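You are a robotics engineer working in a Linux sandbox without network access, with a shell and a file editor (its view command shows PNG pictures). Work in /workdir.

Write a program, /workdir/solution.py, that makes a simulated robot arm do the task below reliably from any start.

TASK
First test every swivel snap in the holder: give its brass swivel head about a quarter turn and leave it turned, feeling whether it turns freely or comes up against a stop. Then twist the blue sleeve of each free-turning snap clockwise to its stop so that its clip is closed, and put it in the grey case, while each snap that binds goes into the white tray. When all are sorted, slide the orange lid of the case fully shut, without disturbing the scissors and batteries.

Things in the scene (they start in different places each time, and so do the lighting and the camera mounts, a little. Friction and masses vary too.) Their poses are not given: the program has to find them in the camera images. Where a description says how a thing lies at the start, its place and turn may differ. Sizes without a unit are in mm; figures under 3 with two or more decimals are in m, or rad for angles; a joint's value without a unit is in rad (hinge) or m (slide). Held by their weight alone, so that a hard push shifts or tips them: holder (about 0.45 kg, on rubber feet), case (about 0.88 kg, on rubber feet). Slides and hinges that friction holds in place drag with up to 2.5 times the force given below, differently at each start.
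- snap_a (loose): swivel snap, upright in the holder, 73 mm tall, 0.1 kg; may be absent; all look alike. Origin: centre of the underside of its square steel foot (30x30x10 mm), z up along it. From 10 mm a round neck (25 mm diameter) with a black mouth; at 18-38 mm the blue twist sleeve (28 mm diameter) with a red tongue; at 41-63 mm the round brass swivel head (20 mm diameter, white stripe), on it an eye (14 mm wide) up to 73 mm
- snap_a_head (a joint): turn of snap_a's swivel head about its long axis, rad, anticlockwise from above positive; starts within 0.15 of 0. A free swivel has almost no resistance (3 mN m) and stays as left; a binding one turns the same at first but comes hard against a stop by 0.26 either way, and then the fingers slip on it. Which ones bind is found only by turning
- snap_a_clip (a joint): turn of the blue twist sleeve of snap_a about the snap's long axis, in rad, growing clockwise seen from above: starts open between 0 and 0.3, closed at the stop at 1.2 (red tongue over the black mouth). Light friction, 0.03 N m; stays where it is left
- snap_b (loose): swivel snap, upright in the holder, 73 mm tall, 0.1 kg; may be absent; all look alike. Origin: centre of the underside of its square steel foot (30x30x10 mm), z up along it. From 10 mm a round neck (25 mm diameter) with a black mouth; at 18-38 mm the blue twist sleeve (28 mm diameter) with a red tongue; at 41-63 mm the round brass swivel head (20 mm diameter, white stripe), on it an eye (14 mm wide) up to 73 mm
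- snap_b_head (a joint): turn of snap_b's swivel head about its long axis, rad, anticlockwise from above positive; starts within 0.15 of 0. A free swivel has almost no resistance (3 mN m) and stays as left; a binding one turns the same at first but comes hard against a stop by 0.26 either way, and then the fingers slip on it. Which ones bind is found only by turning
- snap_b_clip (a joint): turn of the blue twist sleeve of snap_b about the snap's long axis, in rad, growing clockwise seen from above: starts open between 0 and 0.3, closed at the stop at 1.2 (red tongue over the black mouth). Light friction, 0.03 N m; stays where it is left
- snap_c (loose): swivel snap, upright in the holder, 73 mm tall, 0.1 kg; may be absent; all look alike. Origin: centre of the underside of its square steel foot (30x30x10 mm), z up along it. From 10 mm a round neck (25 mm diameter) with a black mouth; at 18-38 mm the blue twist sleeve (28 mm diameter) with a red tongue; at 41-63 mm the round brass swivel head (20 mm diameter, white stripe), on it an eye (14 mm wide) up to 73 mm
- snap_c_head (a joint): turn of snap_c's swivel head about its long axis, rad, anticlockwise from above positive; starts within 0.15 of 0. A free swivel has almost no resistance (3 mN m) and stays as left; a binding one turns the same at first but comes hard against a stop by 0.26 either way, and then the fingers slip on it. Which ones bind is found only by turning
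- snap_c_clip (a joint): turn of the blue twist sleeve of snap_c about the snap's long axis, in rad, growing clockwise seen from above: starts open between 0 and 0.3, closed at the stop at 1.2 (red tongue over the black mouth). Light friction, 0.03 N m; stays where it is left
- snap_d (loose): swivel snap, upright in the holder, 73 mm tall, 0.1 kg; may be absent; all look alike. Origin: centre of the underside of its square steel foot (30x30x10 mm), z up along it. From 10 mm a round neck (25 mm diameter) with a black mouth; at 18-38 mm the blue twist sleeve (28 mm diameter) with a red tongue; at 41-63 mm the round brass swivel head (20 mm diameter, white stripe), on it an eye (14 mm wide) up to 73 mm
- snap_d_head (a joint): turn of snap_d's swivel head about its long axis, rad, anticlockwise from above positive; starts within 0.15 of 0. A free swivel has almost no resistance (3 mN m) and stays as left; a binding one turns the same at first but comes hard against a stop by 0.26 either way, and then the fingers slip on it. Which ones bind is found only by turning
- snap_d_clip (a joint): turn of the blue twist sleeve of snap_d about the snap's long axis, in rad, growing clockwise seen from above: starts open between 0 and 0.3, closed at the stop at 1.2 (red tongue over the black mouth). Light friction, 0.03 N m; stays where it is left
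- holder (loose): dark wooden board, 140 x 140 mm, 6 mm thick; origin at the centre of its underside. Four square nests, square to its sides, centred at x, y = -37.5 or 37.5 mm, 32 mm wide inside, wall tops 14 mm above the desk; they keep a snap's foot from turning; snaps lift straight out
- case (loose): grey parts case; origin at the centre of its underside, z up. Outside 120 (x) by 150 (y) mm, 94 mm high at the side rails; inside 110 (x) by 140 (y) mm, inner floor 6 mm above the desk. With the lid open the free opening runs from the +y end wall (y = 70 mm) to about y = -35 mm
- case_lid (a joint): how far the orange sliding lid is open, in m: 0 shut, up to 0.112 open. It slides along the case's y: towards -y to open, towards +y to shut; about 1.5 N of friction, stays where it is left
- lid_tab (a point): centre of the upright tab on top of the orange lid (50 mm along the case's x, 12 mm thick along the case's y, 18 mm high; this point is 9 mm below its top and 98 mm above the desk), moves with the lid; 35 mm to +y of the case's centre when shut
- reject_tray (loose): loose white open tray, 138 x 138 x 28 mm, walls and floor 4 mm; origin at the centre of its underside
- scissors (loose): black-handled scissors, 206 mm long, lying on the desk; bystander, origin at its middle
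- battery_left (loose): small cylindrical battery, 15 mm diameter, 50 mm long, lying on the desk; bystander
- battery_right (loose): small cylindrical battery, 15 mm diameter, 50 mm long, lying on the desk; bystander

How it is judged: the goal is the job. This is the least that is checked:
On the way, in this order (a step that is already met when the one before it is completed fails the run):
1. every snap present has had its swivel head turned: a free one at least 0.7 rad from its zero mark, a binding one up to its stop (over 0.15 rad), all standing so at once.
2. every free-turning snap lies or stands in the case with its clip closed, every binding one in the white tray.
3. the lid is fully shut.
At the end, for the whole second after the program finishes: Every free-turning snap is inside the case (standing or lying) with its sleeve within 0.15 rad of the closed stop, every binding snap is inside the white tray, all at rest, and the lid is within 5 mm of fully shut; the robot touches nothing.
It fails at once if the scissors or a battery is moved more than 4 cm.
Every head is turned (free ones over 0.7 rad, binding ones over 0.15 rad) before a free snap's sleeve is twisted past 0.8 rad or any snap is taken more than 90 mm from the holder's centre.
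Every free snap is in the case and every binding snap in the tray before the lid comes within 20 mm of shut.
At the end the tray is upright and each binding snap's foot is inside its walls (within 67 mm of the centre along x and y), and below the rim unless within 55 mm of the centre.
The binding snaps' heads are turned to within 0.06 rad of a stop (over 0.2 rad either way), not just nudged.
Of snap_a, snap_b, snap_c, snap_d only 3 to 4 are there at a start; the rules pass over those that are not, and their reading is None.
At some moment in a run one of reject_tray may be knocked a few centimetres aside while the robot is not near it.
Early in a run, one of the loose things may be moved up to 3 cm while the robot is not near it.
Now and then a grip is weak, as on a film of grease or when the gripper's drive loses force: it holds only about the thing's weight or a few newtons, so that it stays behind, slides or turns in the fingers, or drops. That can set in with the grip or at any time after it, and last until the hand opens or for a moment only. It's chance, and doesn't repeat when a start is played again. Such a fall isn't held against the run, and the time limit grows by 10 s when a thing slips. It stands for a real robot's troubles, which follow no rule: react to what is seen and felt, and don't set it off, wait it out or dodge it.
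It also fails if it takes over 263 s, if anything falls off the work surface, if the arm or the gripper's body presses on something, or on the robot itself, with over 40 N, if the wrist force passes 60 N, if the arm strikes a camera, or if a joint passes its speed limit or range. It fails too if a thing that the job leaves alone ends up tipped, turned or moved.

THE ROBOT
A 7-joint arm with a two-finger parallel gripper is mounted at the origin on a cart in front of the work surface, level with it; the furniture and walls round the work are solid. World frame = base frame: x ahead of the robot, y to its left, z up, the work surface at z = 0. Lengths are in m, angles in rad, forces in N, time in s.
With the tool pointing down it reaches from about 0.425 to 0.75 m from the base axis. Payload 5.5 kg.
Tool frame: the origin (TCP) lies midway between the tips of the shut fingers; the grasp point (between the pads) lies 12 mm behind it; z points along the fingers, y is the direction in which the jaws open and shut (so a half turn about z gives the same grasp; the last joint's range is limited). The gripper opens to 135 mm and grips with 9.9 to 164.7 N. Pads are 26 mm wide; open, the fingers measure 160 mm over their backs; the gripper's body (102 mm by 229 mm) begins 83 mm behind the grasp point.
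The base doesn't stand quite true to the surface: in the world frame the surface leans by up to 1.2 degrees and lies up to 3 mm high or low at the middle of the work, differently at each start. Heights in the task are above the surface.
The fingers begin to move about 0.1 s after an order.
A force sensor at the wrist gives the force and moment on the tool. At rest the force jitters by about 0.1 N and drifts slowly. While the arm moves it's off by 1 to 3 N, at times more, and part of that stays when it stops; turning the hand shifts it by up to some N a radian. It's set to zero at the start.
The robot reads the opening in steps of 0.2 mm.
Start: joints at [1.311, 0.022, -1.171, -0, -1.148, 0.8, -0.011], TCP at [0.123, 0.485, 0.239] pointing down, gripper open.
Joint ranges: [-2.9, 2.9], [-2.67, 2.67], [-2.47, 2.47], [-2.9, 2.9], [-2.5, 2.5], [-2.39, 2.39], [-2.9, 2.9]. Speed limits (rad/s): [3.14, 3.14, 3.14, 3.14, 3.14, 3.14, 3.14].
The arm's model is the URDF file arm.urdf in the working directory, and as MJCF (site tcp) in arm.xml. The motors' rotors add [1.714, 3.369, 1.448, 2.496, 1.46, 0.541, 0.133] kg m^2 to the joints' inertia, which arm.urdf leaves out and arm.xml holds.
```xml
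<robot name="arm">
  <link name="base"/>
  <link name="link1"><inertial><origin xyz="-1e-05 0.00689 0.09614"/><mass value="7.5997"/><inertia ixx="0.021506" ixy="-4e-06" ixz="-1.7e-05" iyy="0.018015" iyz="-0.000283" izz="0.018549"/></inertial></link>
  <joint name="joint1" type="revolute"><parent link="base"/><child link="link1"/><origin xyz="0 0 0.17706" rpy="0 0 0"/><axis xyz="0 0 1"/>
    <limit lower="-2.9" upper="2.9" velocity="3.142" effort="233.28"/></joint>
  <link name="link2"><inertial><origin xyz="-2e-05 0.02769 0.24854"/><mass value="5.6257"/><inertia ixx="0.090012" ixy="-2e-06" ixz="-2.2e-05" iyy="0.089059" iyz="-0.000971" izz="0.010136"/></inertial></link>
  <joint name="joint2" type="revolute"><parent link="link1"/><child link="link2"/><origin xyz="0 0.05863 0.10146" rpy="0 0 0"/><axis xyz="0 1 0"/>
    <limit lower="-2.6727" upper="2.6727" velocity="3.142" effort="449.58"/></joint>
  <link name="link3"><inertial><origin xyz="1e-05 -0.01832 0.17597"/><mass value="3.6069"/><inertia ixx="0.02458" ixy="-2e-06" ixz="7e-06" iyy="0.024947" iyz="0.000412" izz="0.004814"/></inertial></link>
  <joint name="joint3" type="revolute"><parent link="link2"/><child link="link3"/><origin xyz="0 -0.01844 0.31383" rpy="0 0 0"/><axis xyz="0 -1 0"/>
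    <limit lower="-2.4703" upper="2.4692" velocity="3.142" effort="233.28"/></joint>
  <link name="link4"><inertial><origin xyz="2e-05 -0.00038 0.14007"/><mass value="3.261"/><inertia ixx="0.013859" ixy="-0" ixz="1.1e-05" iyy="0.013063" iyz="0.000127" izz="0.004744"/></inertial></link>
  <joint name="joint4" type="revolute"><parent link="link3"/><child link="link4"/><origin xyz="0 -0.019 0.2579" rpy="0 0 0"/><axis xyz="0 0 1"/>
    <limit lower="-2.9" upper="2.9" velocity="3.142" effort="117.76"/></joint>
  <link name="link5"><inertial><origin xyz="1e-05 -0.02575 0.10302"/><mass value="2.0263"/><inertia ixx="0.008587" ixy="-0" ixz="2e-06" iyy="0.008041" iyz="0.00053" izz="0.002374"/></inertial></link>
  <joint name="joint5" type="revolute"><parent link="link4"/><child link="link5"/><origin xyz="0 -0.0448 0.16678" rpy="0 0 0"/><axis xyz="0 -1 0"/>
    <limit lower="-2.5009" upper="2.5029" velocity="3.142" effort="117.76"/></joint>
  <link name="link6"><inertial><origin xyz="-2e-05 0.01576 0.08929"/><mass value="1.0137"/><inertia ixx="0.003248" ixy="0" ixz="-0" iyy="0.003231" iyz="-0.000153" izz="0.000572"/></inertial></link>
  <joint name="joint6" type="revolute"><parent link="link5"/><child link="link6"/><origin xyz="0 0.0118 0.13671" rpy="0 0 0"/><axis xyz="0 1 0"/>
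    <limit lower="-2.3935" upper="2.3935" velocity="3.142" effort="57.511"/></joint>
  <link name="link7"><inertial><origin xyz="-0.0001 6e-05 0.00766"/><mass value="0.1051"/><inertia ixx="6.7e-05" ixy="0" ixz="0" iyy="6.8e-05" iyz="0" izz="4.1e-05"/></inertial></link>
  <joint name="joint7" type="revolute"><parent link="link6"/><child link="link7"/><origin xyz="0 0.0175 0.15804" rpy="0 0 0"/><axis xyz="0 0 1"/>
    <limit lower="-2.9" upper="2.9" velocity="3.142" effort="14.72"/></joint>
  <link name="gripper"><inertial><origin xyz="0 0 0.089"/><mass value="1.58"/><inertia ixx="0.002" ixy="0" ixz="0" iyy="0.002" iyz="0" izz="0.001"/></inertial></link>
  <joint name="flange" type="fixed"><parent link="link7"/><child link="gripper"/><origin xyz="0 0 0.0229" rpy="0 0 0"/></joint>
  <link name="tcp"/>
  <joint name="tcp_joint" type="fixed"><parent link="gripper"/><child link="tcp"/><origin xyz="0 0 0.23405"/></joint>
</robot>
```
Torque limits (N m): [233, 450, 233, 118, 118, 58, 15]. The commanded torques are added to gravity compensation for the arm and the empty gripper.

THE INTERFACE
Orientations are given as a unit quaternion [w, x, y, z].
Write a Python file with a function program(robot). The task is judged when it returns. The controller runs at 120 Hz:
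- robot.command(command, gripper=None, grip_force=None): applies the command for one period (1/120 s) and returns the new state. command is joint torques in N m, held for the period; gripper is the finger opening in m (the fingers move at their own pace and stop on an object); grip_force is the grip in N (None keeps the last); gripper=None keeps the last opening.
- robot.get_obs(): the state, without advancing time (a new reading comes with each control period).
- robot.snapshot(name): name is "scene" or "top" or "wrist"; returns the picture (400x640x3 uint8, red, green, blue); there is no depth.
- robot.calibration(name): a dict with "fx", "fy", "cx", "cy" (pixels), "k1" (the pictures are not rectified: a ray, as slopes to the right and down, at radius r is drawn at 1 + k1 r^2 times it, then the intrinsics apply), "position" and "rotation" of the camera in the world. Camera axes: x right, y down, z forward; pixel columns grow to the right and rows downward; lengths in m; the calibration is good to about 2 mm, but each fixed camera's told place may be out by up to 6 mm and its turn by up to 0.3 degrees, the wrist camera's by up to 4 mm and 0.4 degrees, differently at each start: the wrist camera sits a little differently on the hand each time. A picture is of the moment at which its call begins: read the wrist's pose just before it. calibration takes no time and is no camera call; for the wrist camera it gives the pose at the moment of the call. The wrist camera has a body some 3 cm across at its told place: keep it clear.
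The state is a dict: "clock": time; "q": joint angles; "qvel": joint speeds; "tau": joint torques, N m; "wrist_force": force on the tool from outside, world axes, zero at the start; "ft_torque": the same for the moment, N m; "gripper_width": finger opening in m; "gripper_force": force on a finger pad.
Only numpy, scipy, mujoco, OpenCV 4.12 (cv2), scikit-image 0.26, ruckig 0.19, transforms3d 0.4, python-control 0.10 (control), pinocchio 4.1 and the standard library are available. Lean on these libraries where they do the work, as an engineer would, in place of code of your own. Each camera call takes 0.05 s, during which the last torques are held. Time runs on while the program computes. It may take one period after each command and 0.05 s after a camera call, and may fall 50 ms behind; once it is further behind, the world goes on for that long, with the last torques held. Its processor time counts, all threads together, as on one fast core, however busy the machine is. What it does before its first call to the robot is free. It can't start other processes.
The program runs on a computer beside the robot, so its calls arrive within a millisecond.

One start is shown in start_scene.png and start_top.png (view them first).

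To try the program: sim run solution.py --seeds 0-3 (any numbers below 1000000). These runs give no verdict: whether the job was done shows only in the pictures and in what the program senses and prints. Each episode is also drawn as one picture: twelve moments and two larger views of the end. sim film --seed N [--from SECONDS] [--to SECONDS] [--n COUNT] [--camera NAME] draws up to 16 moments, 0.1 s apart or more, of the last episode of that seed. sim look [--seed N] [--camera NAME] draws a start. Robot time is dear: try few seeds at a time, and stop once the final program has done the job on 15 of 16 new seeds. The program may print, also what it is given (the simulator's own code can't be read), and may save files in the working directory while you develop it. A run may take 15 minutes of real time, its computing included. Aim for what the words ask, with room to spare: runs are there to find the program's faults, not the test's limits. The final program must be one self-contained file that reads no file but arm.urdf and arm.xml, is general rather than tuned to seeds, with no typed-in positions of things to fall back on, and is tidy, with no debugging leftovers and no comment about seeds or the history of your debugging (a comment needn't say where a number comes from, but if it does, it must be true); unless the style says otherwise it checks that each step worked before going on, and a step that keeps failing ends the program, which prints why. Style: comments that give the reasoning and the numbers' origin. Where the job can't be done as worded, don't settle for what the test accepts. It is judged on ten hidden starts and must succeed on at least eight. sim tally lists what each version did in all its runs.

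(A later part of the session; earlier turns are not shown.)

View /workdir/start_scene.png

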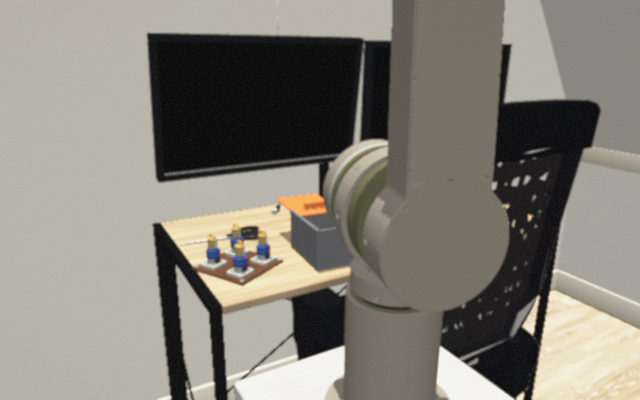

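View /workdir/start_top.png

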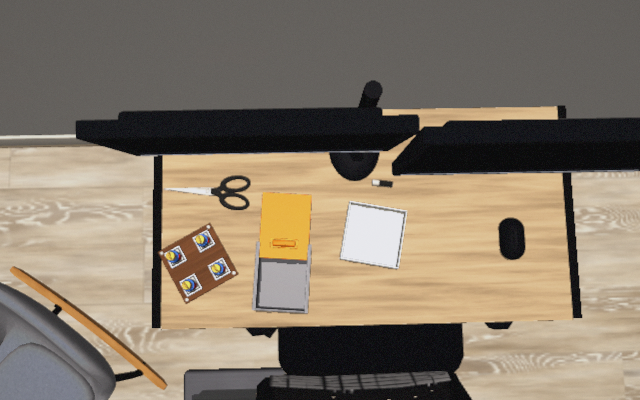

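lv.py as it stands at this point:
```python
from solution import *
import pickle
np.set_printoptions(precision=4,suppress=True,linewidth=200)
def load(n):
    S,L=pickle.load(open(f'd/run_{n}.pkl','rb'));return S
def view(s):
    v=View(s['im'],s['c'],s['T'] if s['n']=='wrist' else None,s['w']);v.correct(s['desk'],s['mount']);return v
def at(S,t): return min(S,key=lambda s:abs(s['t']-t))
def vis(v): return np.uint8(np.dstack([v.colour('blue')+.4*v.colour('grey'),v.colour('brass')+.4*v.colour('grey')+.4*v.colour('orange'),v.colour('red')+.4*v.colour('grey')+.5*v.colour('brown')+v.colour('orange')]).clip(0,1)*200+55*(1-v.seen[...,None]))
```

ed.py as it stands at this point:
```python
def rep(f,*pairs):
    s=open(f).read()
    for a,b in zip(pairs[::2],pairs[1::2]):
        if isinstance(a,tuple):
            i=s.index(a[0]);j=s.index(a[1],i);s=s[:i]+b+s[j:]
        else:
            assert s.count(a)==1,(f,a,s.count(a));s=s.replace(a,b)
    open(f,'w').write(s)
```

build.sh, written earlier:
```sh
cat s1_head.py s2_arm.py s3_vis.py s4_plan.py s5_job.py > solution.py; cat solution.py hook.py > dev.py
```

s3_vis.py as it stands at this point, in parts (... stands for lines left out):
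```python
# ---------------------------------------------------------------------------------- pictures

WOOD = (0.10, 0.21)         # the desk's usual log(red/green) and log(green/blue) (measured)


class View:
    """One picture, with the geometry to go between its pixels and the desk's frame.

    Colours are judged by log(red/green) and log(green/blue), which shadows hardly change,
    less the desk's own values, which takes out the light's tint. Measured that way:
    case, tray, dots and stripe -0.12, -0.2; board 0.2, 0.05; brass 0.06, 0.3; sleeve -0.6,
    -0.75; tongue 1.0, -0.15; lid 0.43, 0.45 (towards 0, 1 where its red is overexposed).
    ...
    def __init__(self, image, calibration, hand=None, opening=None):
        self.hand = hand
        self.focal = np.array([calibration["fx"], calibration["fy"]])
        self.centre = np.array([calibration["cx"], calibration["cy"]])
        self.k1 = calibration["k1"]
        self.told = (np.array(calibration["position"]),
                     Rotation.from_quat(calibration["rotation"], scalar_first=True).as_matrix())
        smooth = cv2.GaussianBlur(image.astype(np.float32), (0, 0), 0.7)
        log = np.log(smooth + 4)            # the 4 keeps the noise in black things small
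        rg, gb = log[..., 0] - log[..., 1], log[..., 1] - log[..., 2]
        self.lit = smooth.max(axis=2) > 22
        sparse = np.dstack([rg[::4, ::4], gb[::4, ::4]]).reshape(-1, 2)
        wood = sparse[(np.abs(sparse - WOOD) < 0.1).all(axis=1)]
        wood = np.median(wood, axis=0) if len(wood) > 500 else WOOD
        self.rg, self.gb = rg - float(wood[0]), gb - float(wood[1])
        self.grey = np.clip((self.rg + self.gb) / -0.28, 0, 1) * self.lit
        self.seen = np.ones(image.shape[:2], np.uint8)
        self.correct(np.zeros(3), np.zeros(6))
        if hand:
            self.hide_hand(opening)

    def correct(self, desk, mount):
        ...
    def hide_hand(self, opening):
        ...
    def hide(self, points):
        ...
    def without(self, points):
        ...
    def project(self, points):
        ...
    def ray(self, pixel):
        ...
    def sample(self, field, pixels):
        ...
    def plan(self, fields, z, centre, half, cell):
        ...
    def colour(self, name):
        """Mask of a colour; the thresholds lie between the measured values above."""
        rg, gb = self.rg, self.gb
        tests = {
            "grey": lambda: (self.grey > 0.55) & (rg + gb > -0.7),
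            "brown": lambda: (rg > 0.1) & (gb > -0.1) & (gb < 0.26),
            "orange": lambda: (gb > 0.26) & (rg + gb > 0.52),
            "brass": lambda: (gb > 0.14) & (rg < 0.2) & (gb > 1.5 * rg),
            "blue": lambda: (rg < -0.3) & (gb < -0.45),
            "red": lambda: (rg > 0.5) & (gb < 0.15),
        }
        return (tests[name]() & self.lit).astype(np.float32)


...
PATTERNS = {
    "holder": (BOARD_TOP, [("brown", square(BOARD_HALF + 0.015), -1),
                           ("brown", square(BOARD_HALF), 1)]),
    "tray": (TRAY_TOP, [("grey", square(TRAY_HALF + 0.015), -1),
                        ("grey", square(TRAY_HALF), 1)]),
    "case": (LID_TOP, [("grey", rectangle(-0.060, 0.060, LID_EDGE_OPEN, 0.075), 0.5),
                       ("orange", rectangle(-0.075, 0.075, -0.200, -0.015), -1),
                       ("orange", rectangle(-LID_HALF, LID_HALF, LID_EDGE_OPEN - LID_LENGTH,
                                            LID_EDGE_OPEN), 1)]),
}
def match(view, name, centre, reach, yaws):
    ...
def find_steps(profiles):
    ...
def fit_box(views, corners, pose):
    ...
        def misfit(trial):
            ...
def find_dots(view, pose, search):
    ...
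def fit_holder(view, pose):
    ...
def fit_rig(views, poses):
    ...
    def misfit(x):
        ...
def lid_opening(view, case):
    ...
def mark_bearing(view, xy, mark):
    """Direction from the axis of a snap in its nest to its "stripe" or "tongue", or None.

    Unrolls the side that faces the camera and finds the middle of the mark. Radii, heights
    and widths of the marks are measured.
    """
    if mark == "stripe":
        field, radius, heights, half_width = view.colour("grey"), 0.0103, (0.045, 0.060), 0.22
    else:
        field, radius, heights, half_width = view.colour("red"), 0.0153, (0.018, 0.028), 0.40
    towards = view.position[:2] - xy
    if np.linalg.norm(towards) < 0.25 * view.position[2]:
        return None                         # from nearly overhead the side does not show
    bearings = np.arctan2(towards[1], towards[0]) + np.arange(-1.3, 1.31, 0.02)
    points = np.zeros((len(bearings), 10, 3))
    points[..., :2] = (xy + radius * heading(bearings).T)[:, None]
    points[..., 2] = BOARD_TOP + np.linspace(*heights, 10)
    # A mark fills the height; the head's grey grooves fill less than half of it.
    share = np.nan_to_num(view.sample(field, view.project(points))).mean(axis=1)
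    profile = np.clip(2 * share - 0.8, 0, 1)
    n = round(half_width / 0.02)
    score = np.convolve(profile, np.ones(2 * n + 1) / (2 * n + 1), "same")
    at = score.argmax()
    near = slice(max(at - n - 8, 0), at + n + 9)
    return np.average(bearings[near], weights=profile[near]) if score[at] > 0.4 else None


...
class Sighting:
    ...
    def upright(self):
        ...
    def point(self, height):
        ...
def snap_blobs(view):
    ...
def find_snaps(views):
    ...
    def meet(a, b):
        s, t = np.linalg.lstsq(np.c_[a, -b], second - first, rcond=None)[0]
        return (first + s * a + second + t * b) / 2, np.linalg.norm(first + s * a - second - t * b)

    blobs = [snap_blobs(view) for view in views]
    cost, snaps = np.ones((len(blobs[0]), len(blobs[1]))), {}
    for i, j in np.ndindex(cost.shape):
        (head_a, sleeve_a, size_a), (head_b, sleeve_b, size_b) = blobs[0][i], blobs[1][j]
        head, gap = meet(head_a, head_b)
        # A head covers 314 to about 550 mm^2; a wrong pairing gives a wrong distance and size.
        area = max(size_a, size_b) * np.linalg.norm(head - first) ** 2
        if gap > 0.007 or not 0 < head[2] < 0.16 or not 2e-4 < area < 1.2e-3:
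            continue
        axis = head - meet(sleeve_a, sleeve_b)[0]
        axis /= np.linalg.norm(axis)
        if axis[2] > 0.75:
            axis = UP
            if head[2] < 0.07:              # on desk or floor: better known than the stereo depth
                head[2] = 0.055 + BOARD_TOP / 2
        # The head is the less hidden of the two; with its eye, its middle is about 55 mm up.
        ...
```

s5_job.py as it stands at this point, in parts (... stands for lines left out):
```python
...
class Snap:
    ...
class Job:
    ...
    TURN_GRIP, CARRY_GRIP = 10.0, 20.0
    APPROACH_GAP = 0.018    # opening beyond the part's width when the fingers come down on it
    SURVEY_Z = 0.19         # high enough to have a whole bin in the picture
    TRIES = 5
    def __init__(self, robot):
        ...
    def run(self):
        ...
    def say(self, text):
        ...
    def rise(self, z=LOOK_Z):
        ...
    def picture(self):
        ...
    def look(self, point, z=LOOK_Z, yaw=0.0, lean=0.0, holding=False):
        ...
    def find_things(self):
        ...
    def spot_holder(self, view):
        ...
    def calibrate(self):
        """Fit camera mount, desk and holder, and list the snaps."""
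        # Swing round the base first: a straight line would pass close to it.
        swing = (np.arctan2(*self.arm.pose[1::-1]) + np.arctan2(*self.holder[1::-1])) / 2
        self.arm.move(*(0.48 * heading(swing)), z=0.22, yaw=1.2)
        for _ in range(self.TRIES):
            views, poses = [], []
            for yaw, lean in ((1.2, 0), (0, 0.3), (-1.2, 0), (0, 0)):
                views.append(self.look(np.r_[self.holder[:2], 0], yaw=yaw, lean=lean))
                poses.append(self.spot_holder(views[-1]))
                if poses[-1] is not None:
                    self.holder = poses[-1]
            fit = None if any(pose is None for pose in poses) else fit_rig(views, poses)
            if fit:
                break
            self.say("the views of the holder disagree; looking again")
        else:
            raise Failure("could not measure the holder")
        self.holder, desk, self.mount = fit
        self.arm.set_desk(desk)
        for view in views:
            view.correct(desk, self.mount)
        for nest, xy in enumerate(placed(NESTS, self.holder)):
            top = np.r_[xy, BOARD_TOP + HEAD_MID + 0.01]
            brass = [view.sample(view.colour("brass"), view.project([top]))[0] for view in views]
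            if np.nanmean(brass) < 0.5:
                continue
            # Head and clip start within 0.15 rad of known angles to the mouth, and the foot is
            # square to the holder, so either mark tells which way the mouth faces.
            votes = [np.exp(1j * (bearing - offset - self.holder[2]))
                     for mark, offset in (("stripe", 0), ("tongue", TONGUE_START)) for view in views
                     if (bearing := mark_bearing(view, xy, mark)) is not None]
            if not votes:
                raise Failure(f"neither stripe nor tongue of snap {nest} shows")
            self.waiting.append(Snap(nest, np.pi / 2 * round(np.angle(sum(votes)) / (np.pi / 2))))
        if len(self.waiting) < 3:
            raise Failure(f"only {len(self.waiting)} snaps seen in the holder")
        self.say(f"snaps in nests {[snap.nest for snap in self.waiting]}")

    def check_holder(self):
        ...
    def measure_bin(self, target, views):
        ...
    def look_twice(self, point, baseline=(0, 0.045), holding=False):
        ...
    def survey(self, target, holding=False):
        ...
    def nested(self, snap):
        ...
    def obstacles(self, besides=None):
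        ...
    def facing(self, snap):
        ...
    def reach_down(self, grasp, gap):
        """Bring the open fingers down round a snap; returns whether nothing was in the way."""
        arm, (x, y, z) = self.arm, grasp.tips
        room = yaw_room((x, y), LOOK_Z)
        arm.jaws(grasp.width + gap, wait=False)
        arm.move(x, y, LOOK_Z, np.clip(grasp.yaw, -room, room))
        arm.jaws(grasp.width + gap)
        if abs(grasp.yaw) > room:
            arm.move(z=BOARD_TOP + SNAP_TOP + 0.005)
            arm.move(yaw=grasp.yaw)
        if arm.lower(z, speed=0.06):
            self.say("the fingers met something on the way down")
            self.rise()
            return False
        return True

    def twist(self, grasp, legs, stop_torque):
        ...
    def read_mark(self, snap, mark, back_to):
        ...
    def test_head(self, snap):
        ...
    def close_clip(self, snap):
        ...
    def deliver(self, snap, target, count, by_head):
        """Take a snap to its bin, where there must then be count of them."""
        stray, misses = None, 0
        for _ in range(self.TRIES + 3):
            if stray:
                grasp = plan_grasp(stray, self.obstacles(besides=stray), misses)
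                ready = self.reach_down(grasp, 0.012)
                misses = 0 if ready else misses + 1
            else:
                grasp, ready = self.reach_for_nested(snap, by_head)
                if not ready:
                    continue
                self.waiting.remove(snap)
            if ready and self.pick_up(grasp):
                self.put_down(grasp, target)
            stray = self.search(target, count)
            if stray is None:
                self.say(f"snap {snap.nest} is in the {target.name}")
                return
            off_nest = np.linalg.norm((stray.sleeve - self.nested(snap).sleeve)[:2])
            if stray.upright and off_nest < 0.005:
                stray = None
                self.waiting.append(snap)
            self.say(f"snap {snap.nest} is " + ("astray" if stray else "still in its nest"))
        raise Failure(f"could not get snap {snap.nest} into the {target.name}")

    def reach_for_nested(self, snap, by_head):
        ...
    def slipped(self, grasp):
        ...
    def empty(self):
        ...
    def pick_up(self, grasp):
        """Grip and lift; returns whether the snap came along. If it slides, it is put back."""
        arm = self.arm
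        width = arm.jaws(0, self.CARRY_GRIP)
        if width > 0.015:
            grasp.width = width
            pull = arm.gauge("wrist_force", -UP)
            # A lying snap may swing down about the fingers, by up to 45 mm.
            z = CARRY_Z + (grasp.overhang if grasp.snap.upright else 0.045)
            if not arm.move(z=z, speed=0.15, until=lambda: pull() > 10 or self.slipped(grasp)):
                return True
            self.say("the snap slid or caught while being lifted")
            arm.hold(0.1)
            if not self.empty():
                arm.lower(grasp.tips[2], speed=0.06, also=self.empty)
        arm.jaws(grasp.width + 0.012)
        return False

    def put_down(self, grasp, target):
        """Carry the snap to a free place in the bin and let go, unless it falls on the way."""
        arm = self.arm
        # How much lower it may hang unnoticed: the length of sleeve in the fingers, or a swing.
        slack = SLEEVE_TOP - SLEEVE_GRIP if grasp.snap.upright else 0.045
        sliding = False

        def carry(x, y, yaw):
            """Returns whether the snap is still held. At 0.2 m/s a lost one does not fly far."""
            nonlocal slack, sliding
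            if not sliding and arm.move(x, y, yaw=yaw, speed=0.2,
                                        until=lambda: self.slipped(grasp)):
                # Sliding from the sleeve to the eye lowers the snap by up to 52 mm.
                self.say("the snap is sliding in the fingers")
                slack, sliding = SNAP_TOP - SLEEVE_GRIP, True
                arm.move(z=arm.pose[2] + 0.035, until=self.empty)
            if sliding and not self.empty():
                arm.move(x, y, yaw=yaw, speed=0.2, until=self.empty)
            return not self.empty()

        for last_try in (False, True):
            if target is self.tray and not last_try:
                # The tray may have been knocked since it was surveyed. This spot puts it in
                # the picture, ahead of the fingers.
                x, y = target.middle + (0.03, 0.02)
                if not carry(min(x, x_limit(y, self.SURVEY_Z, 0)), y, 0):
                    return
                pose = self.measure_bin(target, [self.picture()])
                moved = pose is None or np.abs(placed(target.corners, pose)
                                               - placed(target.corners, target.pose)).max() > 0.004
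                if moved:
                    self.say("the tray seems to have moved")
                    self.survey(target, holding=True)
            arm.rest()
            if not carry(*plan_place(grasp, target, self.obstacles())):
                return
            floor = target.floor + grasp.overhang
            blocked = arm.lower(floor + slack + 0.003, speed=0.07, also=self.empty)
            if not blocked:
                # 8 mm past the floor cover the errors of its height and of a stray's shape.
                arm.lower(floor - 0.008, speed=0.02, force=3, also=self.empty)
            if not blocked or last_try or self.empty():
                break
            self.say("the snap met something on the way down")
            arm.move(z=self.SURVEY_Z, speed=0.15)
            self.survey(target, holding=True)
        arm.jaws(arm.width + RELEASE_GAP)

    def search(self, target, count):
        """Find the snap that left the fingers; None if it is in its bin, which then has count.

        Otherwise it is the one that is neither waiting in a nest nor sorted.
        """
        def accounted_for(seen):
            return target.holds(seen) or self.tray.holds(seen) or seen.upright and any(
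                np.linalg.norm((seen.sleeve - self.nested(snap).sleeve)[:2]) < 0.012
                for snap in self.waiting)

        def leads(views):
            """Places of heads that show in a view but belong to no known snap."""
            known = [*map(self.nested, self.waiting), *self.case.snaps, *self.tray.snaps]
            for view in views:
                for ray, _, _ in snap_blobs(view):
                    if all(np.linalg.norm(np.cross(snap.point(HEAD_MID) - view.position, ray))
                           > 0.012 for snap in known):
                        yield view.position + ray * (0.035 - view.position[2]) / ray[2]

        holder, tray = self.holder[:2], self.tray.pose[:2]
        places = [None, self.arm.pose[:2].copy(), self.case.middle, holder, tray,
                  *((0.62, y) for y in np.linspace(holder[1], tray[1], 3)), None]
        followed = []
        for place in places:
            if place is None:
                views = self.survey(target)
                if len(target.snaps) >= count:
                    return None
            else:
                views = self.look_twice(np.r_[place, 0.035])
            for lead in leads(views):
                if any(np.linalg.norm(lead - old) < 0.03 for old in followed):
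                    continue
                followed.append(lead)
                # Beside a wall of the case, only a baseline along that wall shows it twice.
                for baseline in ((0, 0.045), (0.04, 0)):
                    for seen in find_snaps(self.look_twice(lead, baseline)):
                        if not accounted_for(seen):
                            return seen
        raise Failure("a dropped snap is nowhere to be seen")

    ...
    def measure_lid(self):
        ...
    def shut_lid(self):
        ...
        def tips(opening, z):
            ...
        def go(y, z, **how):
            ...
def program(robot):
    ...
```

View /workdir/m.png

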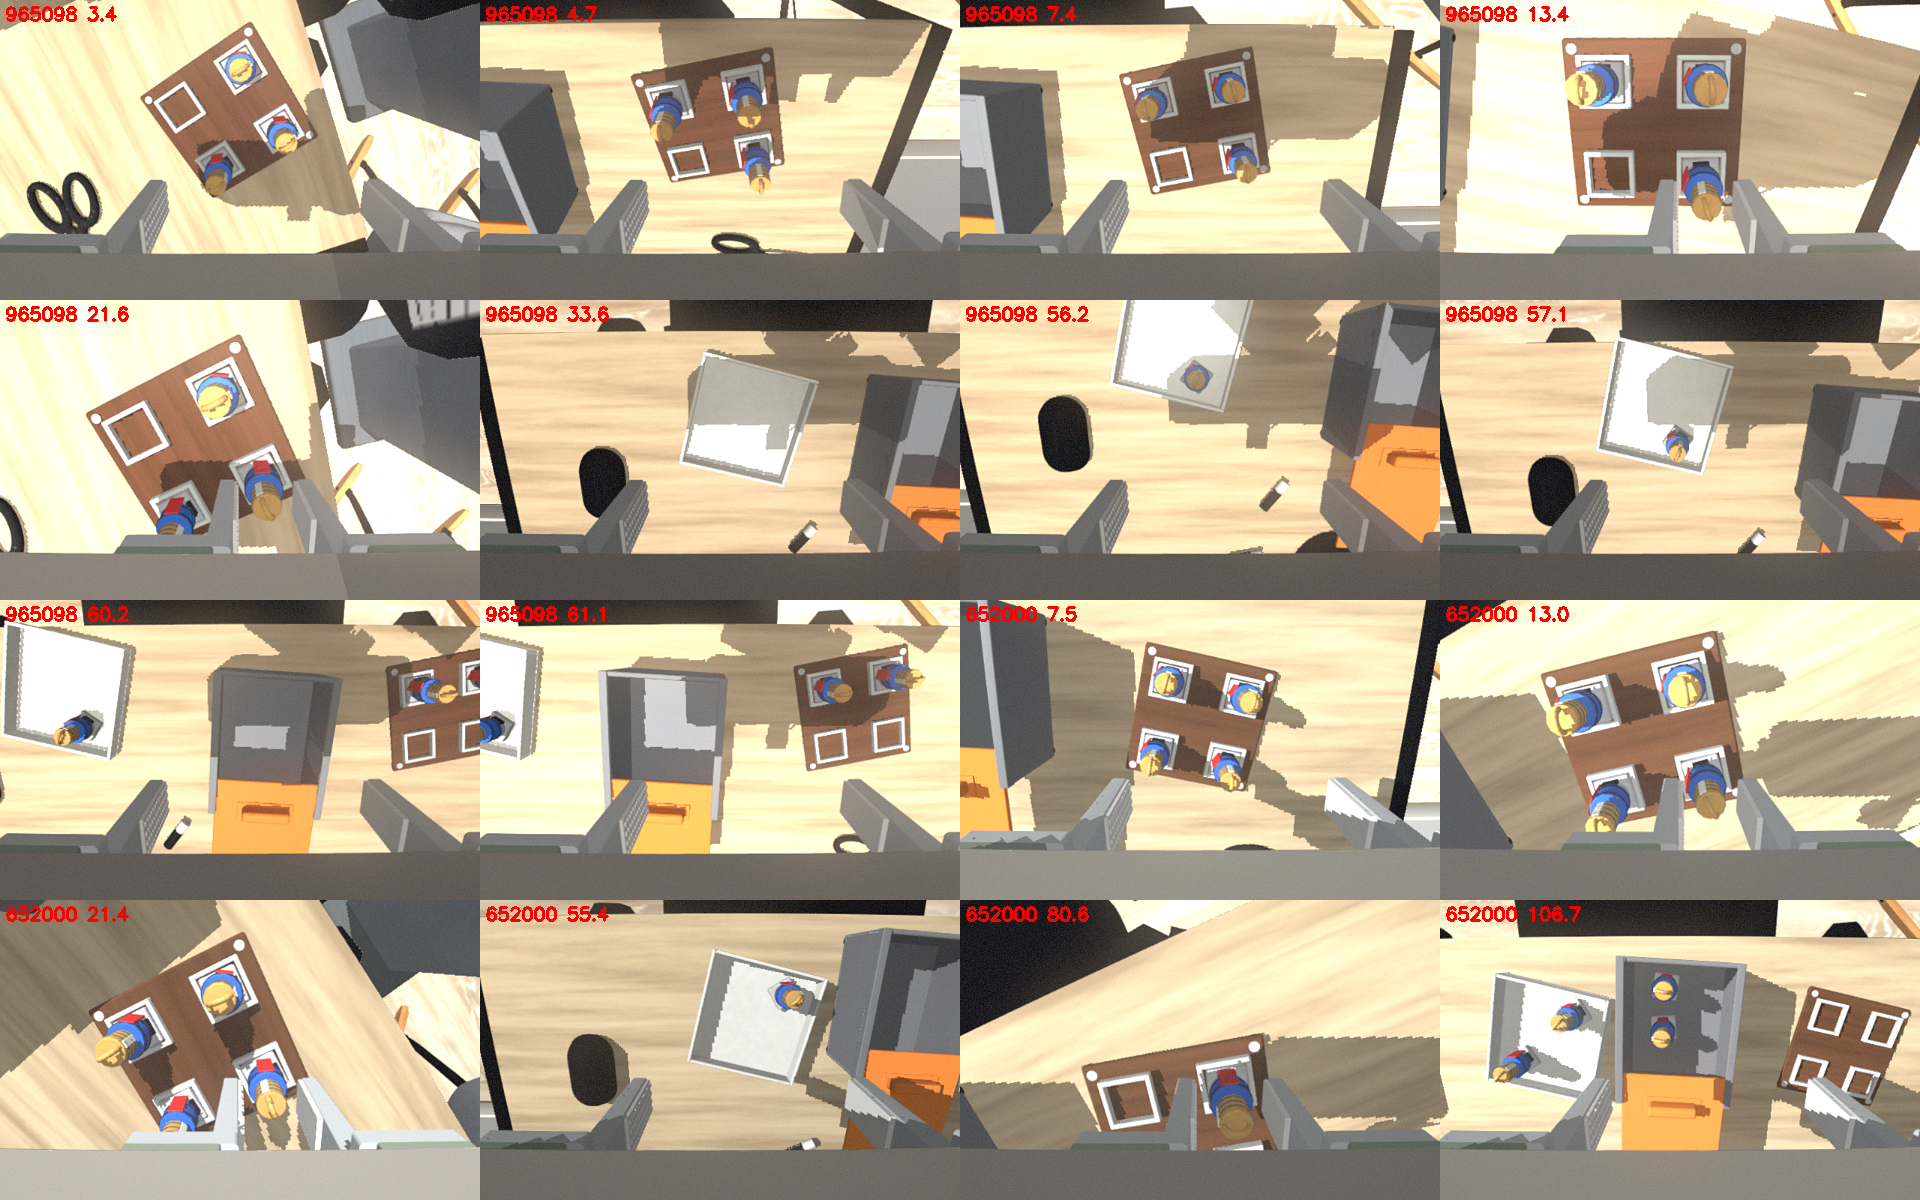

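```bash
cd /workdir; cat > t_all.py <<'E'
from lv import *
import glob,sys,time
for f in sorted(glob.glob('d/run*')):
    if len(sys.argv)>1 and f[6:12] not in sys.argv: continue
    S=load(f[6:12]);V=[view(s) for s in S];o=[]
    for i in range(1,len(S)-1):
        a,b=S[i],S[i+1];d=np.linalg.norm(a['T'][0]-b['T'][0])
        if b['t']-a['t']<1.1 and .07<d<.1 and a['T'][0][2]>.17:
            sn=find_snaps(V[i:i+2]);o.append('%.0f:%s'%(a['t'],''.join(('T' if np.abs(local(s.sleeve,S[min(i+2,len(S)-1)]['tray'])).max()<.065 else 'C' if np.abs(local(s.sleeve,b['case'])).max()<.065 else 'o')+('' if s.upright else '_') for s in sn)))
    m=[]
    for s,v in zip(S,V):
        if s['n']=='wrist' and s['T'][0][2]<.08:
            xy=min(placed(NESTS,s['holder']),key=lambda n:np.linalg.norm(n-s['T'][0][:2]));k='stripe' if s['w']<.042 else 'tongue'
            b=mark_bearing(v,xy,k);m.append(k[0]+('None' if b is None else '%.2f'%wrap(b-s['holder'][2]-np.pi)))
    print(f[6:12],' '.join(o),'|',' '.join(m))
E
python3 t_all.py; python3 - <<'E'
from ed import rep
rep('s3_vis.py',
'''        log = np.log(smooth + 4)            # the 4 keeps the noise in black things small
        rg, gb = log[..., 0] - log[..., 1], log[..., 1] - log[..., 2]
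        self.lit = smooth.max(axis=2) > 22
''','''        self.lit = smooth.max(axis=2) > 22
        rg, gb = colour_ratios(without_glare(smooth) if hand else smooth)
''',
'class View:','''def colour_ratios(image):
    log = np.log(image + 4)                 # the 4 keeps the noise in black things small
    return log[..., 0] - log[..., 1], log[..., 1] - log[..., 2]


def without_glare(image):
    """Take the veil of glare off the snaps.

    Next to something bright, like the tray, it makes brass as pale as the desk. In linear
    light a sleeve's red is 0.09 of its blue (measured), so any red beyond that is veil.
    """
    rg, gb = colour_ratios(image)
    blue = (gb < -0.15) & (rg + gb < -0.22) & (image[..., 2] > 45)
    _, parts, stats, centres = cv2.connectedComponentsWithStats(
        cv2.medianBlur(blue.astype(np.uint8), 3))
    light = (image / 255) ** 2.2
    excess = (light[..., 0] - 0.09 * light[..., 2]) / (1 - 0.09)
    rows, columns = np.indices(blue.shape, np.float32)
    veil, weights = np.zeros((2, *blue.shape), np.float32)
    for i in 1 + np.flatnonzero(stats[1:, cv2.CC_STAT_AREA] > 50):
        # Fades out 60 pixels from the sleeve, just beyond the head.
        u, v = centres[i].astype(np.float32)
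        weight = np.exp(-(((columns - u) ** 2 + (rows - v) ** 2) / 60 ** 2) ** 2)
        veil += weight * max(float(np.percentile(excess[parts == i], 25)), 0)
        weights += weight
    veil /= np.maximum(weights, 1)
    return 255 * np.maximum(light - veil[..., None], 0.1 * light) ** (1 / 2.2)


class View:''',
'(rg > 0.5) & (gb < 0.15)','(rg - gb > 0.55) & (rg > 0.3)')
E
sh build.sh; echo; python3 t_all.py;  python3 - <<'E'
from lv import *
import time
I=[]
for n,ts in (('965098',(7.3,53.7,56.2,58.8,60.2)),('652000',(55.4,70.5,106.8,21.4)),('736180',(50.6,65.3)),('022366',(63.8,))):
    S=load(n)
    for t in ts:
        t0=time.time();v=view(at(S,t));t0=time.time()-t0;I.append(vis(v)[:330])
print(t0)
cv2.imwrite('m.png',np.vstack([np.hstack(I[i:i+3]) for i in range(0,12,3)]))
E
```

View /workdir/m.png

```text
022366 32: 42:C_ 44:C_ 52: 53: 63:T_ 65:T_ 78:T_ 79:T_o_ 80:T_o_ 81:oo 82:o 83:T_o_ 84:T_o_ 85:oo 86:oo 87:o 88:oo 100:T_C 116:T_CC | s1.70 s0.31 s1.61 t-0.06 t-0.06
022692 39: 49:C_ 50:ooC_ 52: 54:ooC_ 56:ooC_ 59: 61:oC_ 62:ooC_ 63:ooC_ 65:oo 69:ooC_ 71: | s1.72 s0.32 s1.70 s0.34
125156 32: 34: 50:T 51:T 52: 69:C 85:CC | s0.29 s1.66 s1.63 t-0.08 t-0.08
512941 28: 38: 40:o_ 41:o_ | s0.30 s0.28 s1.41
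652000 39: 54:T 70:TT 71:TT 72:TTo 89:TCT 105:CTCT | s0.37 s1.53 s0.33 s1.63 t-0.07 t-0.04
736180 35: 49:T 51:T 64:TT 66:o 81:Co 95:CC | s0.33 s1.48 s0.33 s1.69 t-0.09 t-0.21
779847 32: 34: 49:T 52: 68:C 84:CC | s0.33 s1.58 s1.54 t-0.04 t-0.04
794426 40: 50: 51: 52: 59:T 74:TT 76:T 93:CT 109:CCT | s1.57 s1.51 s0.34 s0.34 t-0.03 t-0.03
965098 33: 44: 46: 53: 55: 56: 58: 60:o 62:oo 65: 68: 74: | s0.34 s1.66 s1.56

022366 32: 42:C_ 44:C_ 52: 53: 63:T_ 65:T_ 78:T_ 79:T_o_ 80:T_o_ 81:oo 82:o 83:T_o_ 84:T_o_ 85:oo 86:oo 87:o 88:oo 100:T_C 116:T_CC | s1.70 s0.31 s1.61 t-0.07 t-0.06
022692 39: 49:C_ 50:ooC_ 52: 54:ooC_ 56:ooC_ 59: 61:oC_ 62:ooC_ 63:ooC_ 65:oo 69:ooC_ 71: | s1.72 s0.32 s1.70 s0.34
125156 32: 34: 50:T 51:T 52: 69:C 85:CC | s0.29 s1.66 s1.63 t-0.08 t-0.08
512941 28: 38: 40:o_ 41:o_ | s0.29 s0.28 s1.41
652000 39: 54:T 70:TT 71:TT 72:TTo 89:TCT 105:CTCT | s0.37 s1.53 s0.32 s1.63 t-0.07 t-0.05
736180 35: 49:T 51:T 64:TT 66:o 81:Co 95:CC | s0.33 s1.48 s0.33 s1.69 t-0.10 t-0.21
779847 32: 34: 49:T 52: 68:C 84:CC | s0.33 s1.58 s1.54 t-0.04 t-0.04
794426 40: 50: 51: 52: 59:T 74:TT 76:T 93:CT 109:CCT | s1.57 s1.51 s0.34 s0.34 t-0.04 t-0.04
965098 33: 44: 46: 53:T 55:T 56:T 58:T 60:o 62:oo_ 65:T 68: 74:T | s0.34 s1.66 s1.56
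0.0950007438659668
```

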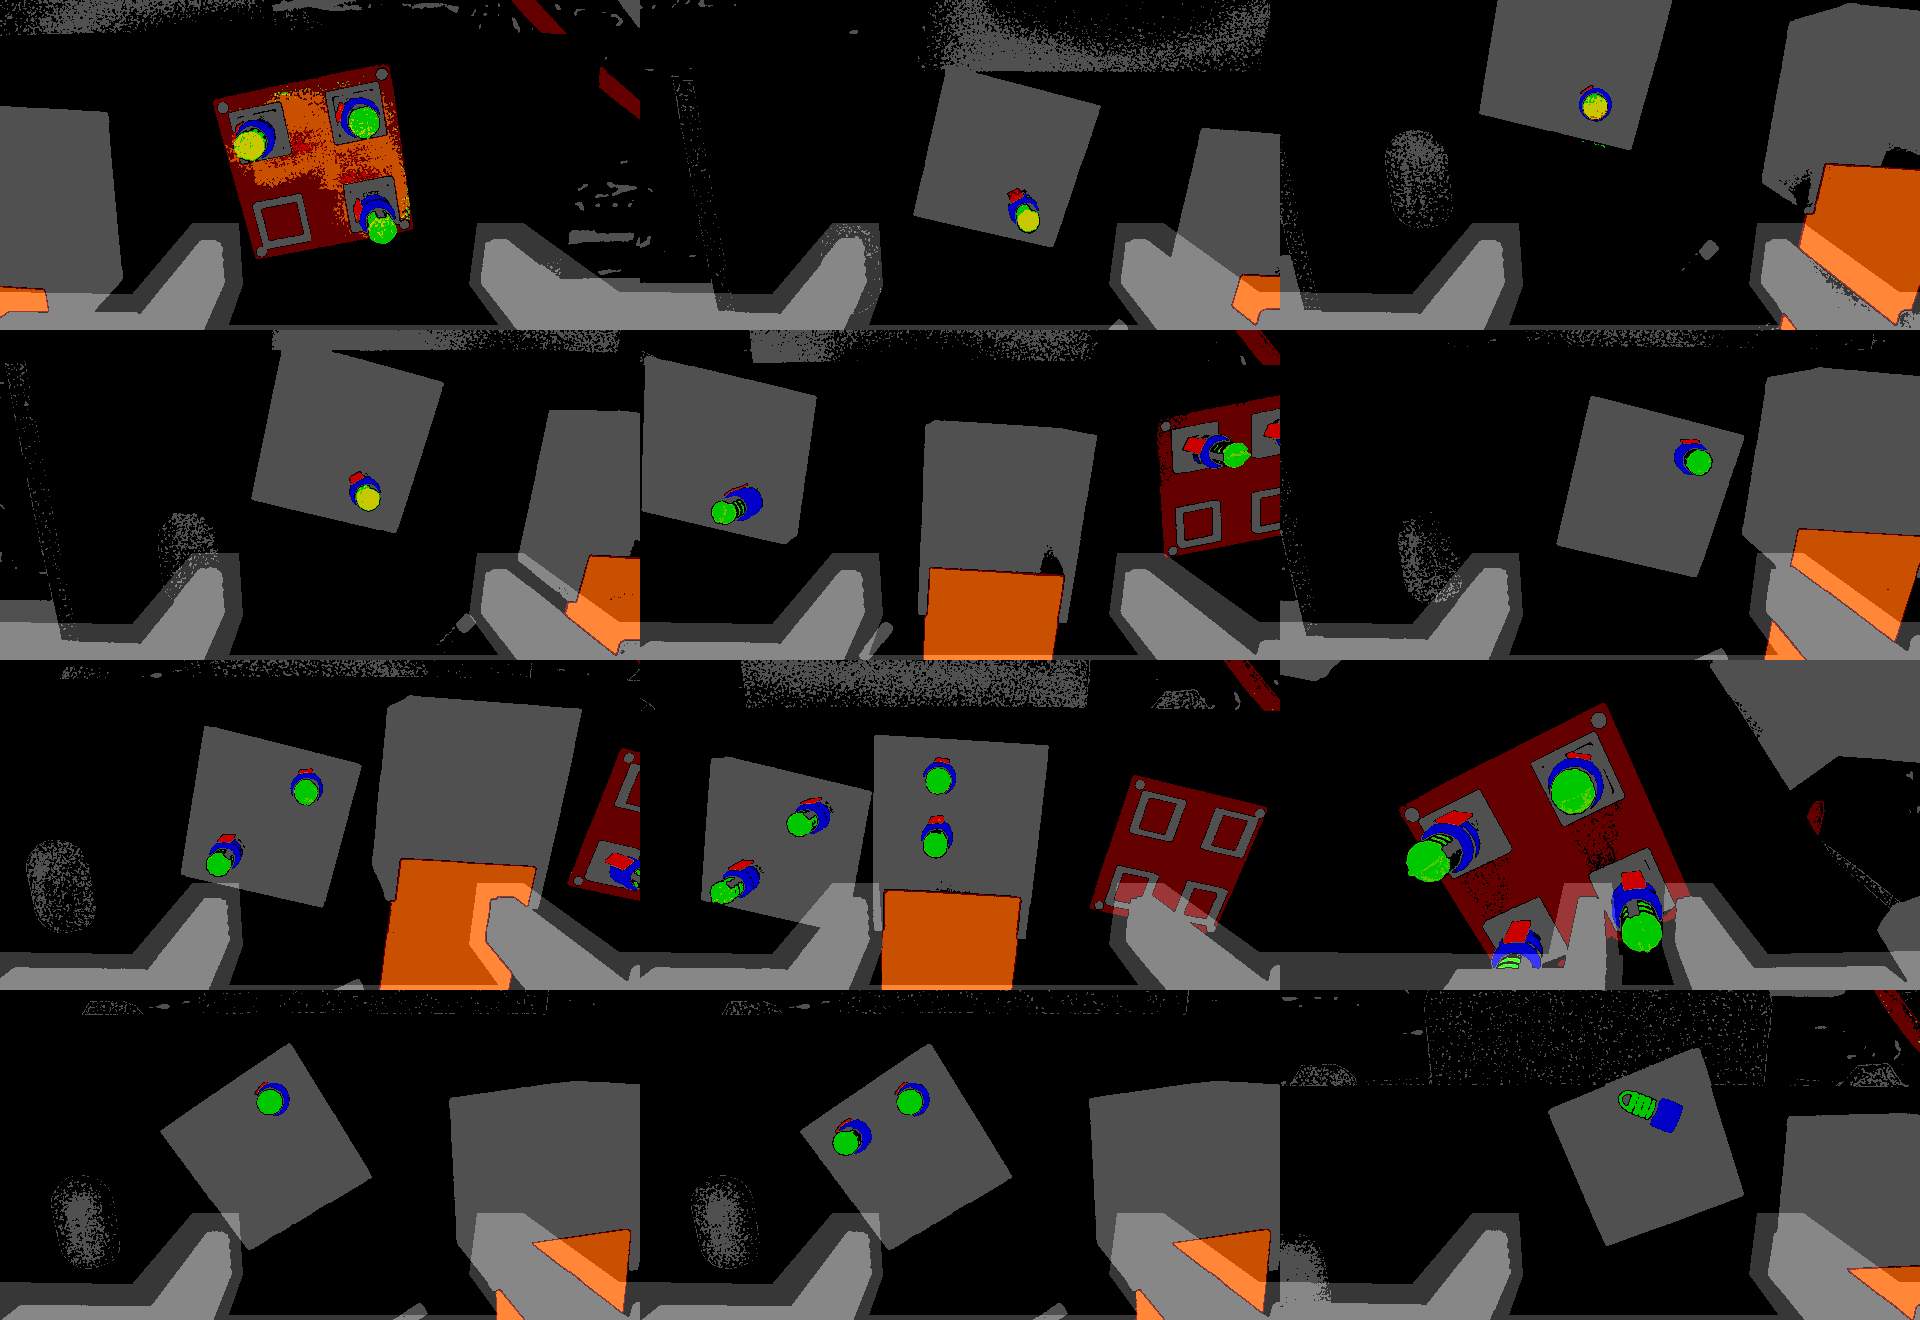

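```bash
cd /workdir; python3 - <<'E'
from ed import rep
rep('s3_vis.py',
"colour_ratios(without_glare(smooth) if hand else smooth)","colour_ratios(smooth)",
"        self.grey = np.clip(","""        rg, gb = colour_ratios(without_glare(smooth))
        self.snap_rg, self.snap_gb = rg - float(wood[0]), gb - float(wood[1])
        self.grey = np.clip(""",
"so any red beyond that is veil.\n","so any red beyond that is veil. Only\n    0.8 of it is taken off, as the veil is thinner over the dark things round about.\n",
"veil /= np.maximum(weights, 1)","veil *= 0.8 / np.maximum(weights, 1)",
"0.1 * light) **","0.25 * light) **",
("        rg, gb = self.rg, self.gb\n        tests","        return (tests"),'''        of_snap = name in ("stripe", "brass", "blue", "red")
        rg, gb = (self.snap_rg, self.snap_gb) if of_snap else (self.rg, self.gb)
        tests = {
            "grey": lambda: (rg + gb < -0.15) & (rg + gb > -0.7),
            "brown": lambda: (rg > 0.1) & (gb > -0.1) & (gb < 0.26),
            "orange": lambda: (gb > 0.26) & (rg + gb > 0.52),
            "stripe": lambda: (rg + gb < -0.12) & (rg + gb > -0.7),
            "brass": lambda: (gb > 0.12) & (rg < 0.27) & (gb > 1.5 * rg),
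            "blue": lambda: (rg < -0.25) & (gb < -0.42),
            "red": lambda: (rg - gb > 0.55) & (rg > 0.3),
        }
''',
'''field, radius, heights, half_width = view.colour("grey"), 0.0103''','''field, radius, heights, half_width = view.colour("stripe"), 0.0103''',
("        if axis[2] > 0.75:\n            axis = UP","        # The head is the less"),'''        # The sleeve of a standing snap is half hidden and may mislead; the head's height tells too.
        if axis[2] > 0.75 or axis[2] > 0.4 and 0.053 < head[2] < 0.072:
            axis = UP
            if head[2] < 0.072:             # on desk or floor: better known than the stereo depth
                head[2] = 0.055 + BOARD_TOP / 2
''')
rep('s5_job.py',
"if np.nanmean(brass) < 0.5:","if np.nanmean(brass) < 0.4:",
'''            if ready and self.pick_up(grasp):
                self.put_down(grasp, target)
            stray = self.search(target, count)
''','''            set_down = ready and self.pick_up(grasp) and self.put_down(grasp, target)
            stray = self.search(target, count, set_down)
''',
'''let go, unless it falls on the way."""''','''let go; returns whether it was felt to
        land on the floor, still in the fingers."""''',
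'''y, 0):
                    return
''','''y, 0):
                    return False
''',
'''self.obstacles())):
                return
''','''self.obstacles())):
                return False
''',
'''            if not blocked:
                # 8 mm past the floor cover the errors of its height and of a stray's shape.
                arm.lower(floor - 0.008, speed=0.02, force=3, also=self.empty)
''','''            # 8 mm past the floor cover the errors of its height and of a stray's shape.
            landed = not blocked and arm.lower(floor - 0.008, speed=0.02, force=3, also=self.empty)
''',
"        arm.jaws(arm.width + RELEASE_GAP)\n","        landed = landed and not self.slipped(grasp) and abs(arm.pose[2] - floor) < 0.004\n        arm.jaws(arm.width + RELEASE_GAP)\n        return landed\n",
"def search(self, target, count):","def search(self, target, count, set_down):",
'''nest nor sorted.
''','''nest nor sorted. A snap that was felt
        to be set down is only looked for around its bin.
''',
("            return target.holds(seen) or self.tray","        def leads"),'''            head = seen.point(HEAD_MID)
            return target.holds(seen) or self.tray.holds(seen) or any(
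                np.linalg.norm(head - self.nested(snap).point(HEAD_MID)) < 0.014
                for snap in self.waiting)

''',
"        for place in places:","        for place in [None, None] if set_down else places:",
'''        raise Failure("a dropped snap is nowhere''','''        if set_down:
            self.say(f"the snap was felt to land in the {target.name}, but does not show there")
            return None
        raise Failure("a dropped snap is nowhere''')
E
sh build.sh; python3 t_all.py; python3 - <<'E'
from lv import *
# top-camera coarse search on the 30 saved starts, nominal calibration
s=load('736180')[0];quarter, whole = np.arange(-0.785, 0.78, 0.087), np.arange(0, 2 * np.pi, 0.15);area = (0.55, -0.27), (0.16, 0.42)
I=[]
for k in range(30):
    im=cv2.imread(f'd/look/top_{k}.png');v=View(im[...,::-1],s['c'])
    h=match(v,'holder',*area,quarter);c=match(v,'case',*area,whole)
    t=None if c is None else match(v.without(placed(box((-.06,.06),(-.075,.075),(0,.094)),c)),'tray',*area,quarter)
    for p,o,z in ((h,square(.07),.006),(c,rectangle(-.06,.06,-.075,.075),.09),(t,square(.069),.028)):
        if p is None: print(k,'missing')
        else: cv2.polylines(im,[np.int32(v.project(placed(np.c_[o,[z]*4],p)))],True,(0,200,0),1)
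    I.append(im[150:340,140:520])
cv2.imwrite('m.png',np.vstack([np.hstack(I[i:i+5]) for i in range(0,30,5)]))
E
```

View /workdir/m.png

```text
022366 32: 42:C_ 44:C_ 52: 53: 63:T_ 65:T_ 78:T_ 79:T_o_ 80:T_o_ 81:oo 82:o 83:T_o_ 84:T_o_ 85:oo 86:oo 87:o 88:oo 100:T_C 116:T_CC | s1.70 s0.31 s1.61 t-0.07 t-0.06
022692 39: 49:C_ 50:ooC_ 52: 54:ooC_ 56:ooC_ 59: 61:oC_ 62:ooC_ 63:ooC_ 65:oo 69:ooC_ 71: | s1.72 s0.33 s1.70 s0.34
125156 32: 34: 50:T 51:T 52: 69:C 85:CC | s0.28 s1.66 s1.63 t-0.08 t-0.08
512941 28: 38: 40:o_ 41:o_ | s0.30 s0.29 s1.41
652000 39: 54:T 70:TT 71:TT 72:TTo 89:TCT 105:CTCT | s0.37 s1.53 s0.32 s1.64 t-0.07 t-0.05
736180 35: 49:T 51:T 64:TT 66:o 81:Co 95:CC | s0.33 s1.48 s0.33 s1.70 t-0.10 t-0.21
779847 32: 34: 49:T 52: 68:C 84:CC | s0.33 s1.59 s1.54 t-0.04 t-0.04
794426 40: 50: 51: 52: 59:T 74:TT 76:T 93:CT 109:CCT | s1.56 s1.51 s0.35 s0.35 t-0.04 t-0.04
965098 33: 44: 46: 53:T 55:T 56:T 58:T 60:o 62:oo 65:T 68: 74:T | s0.33 s1.66 s1.56
```

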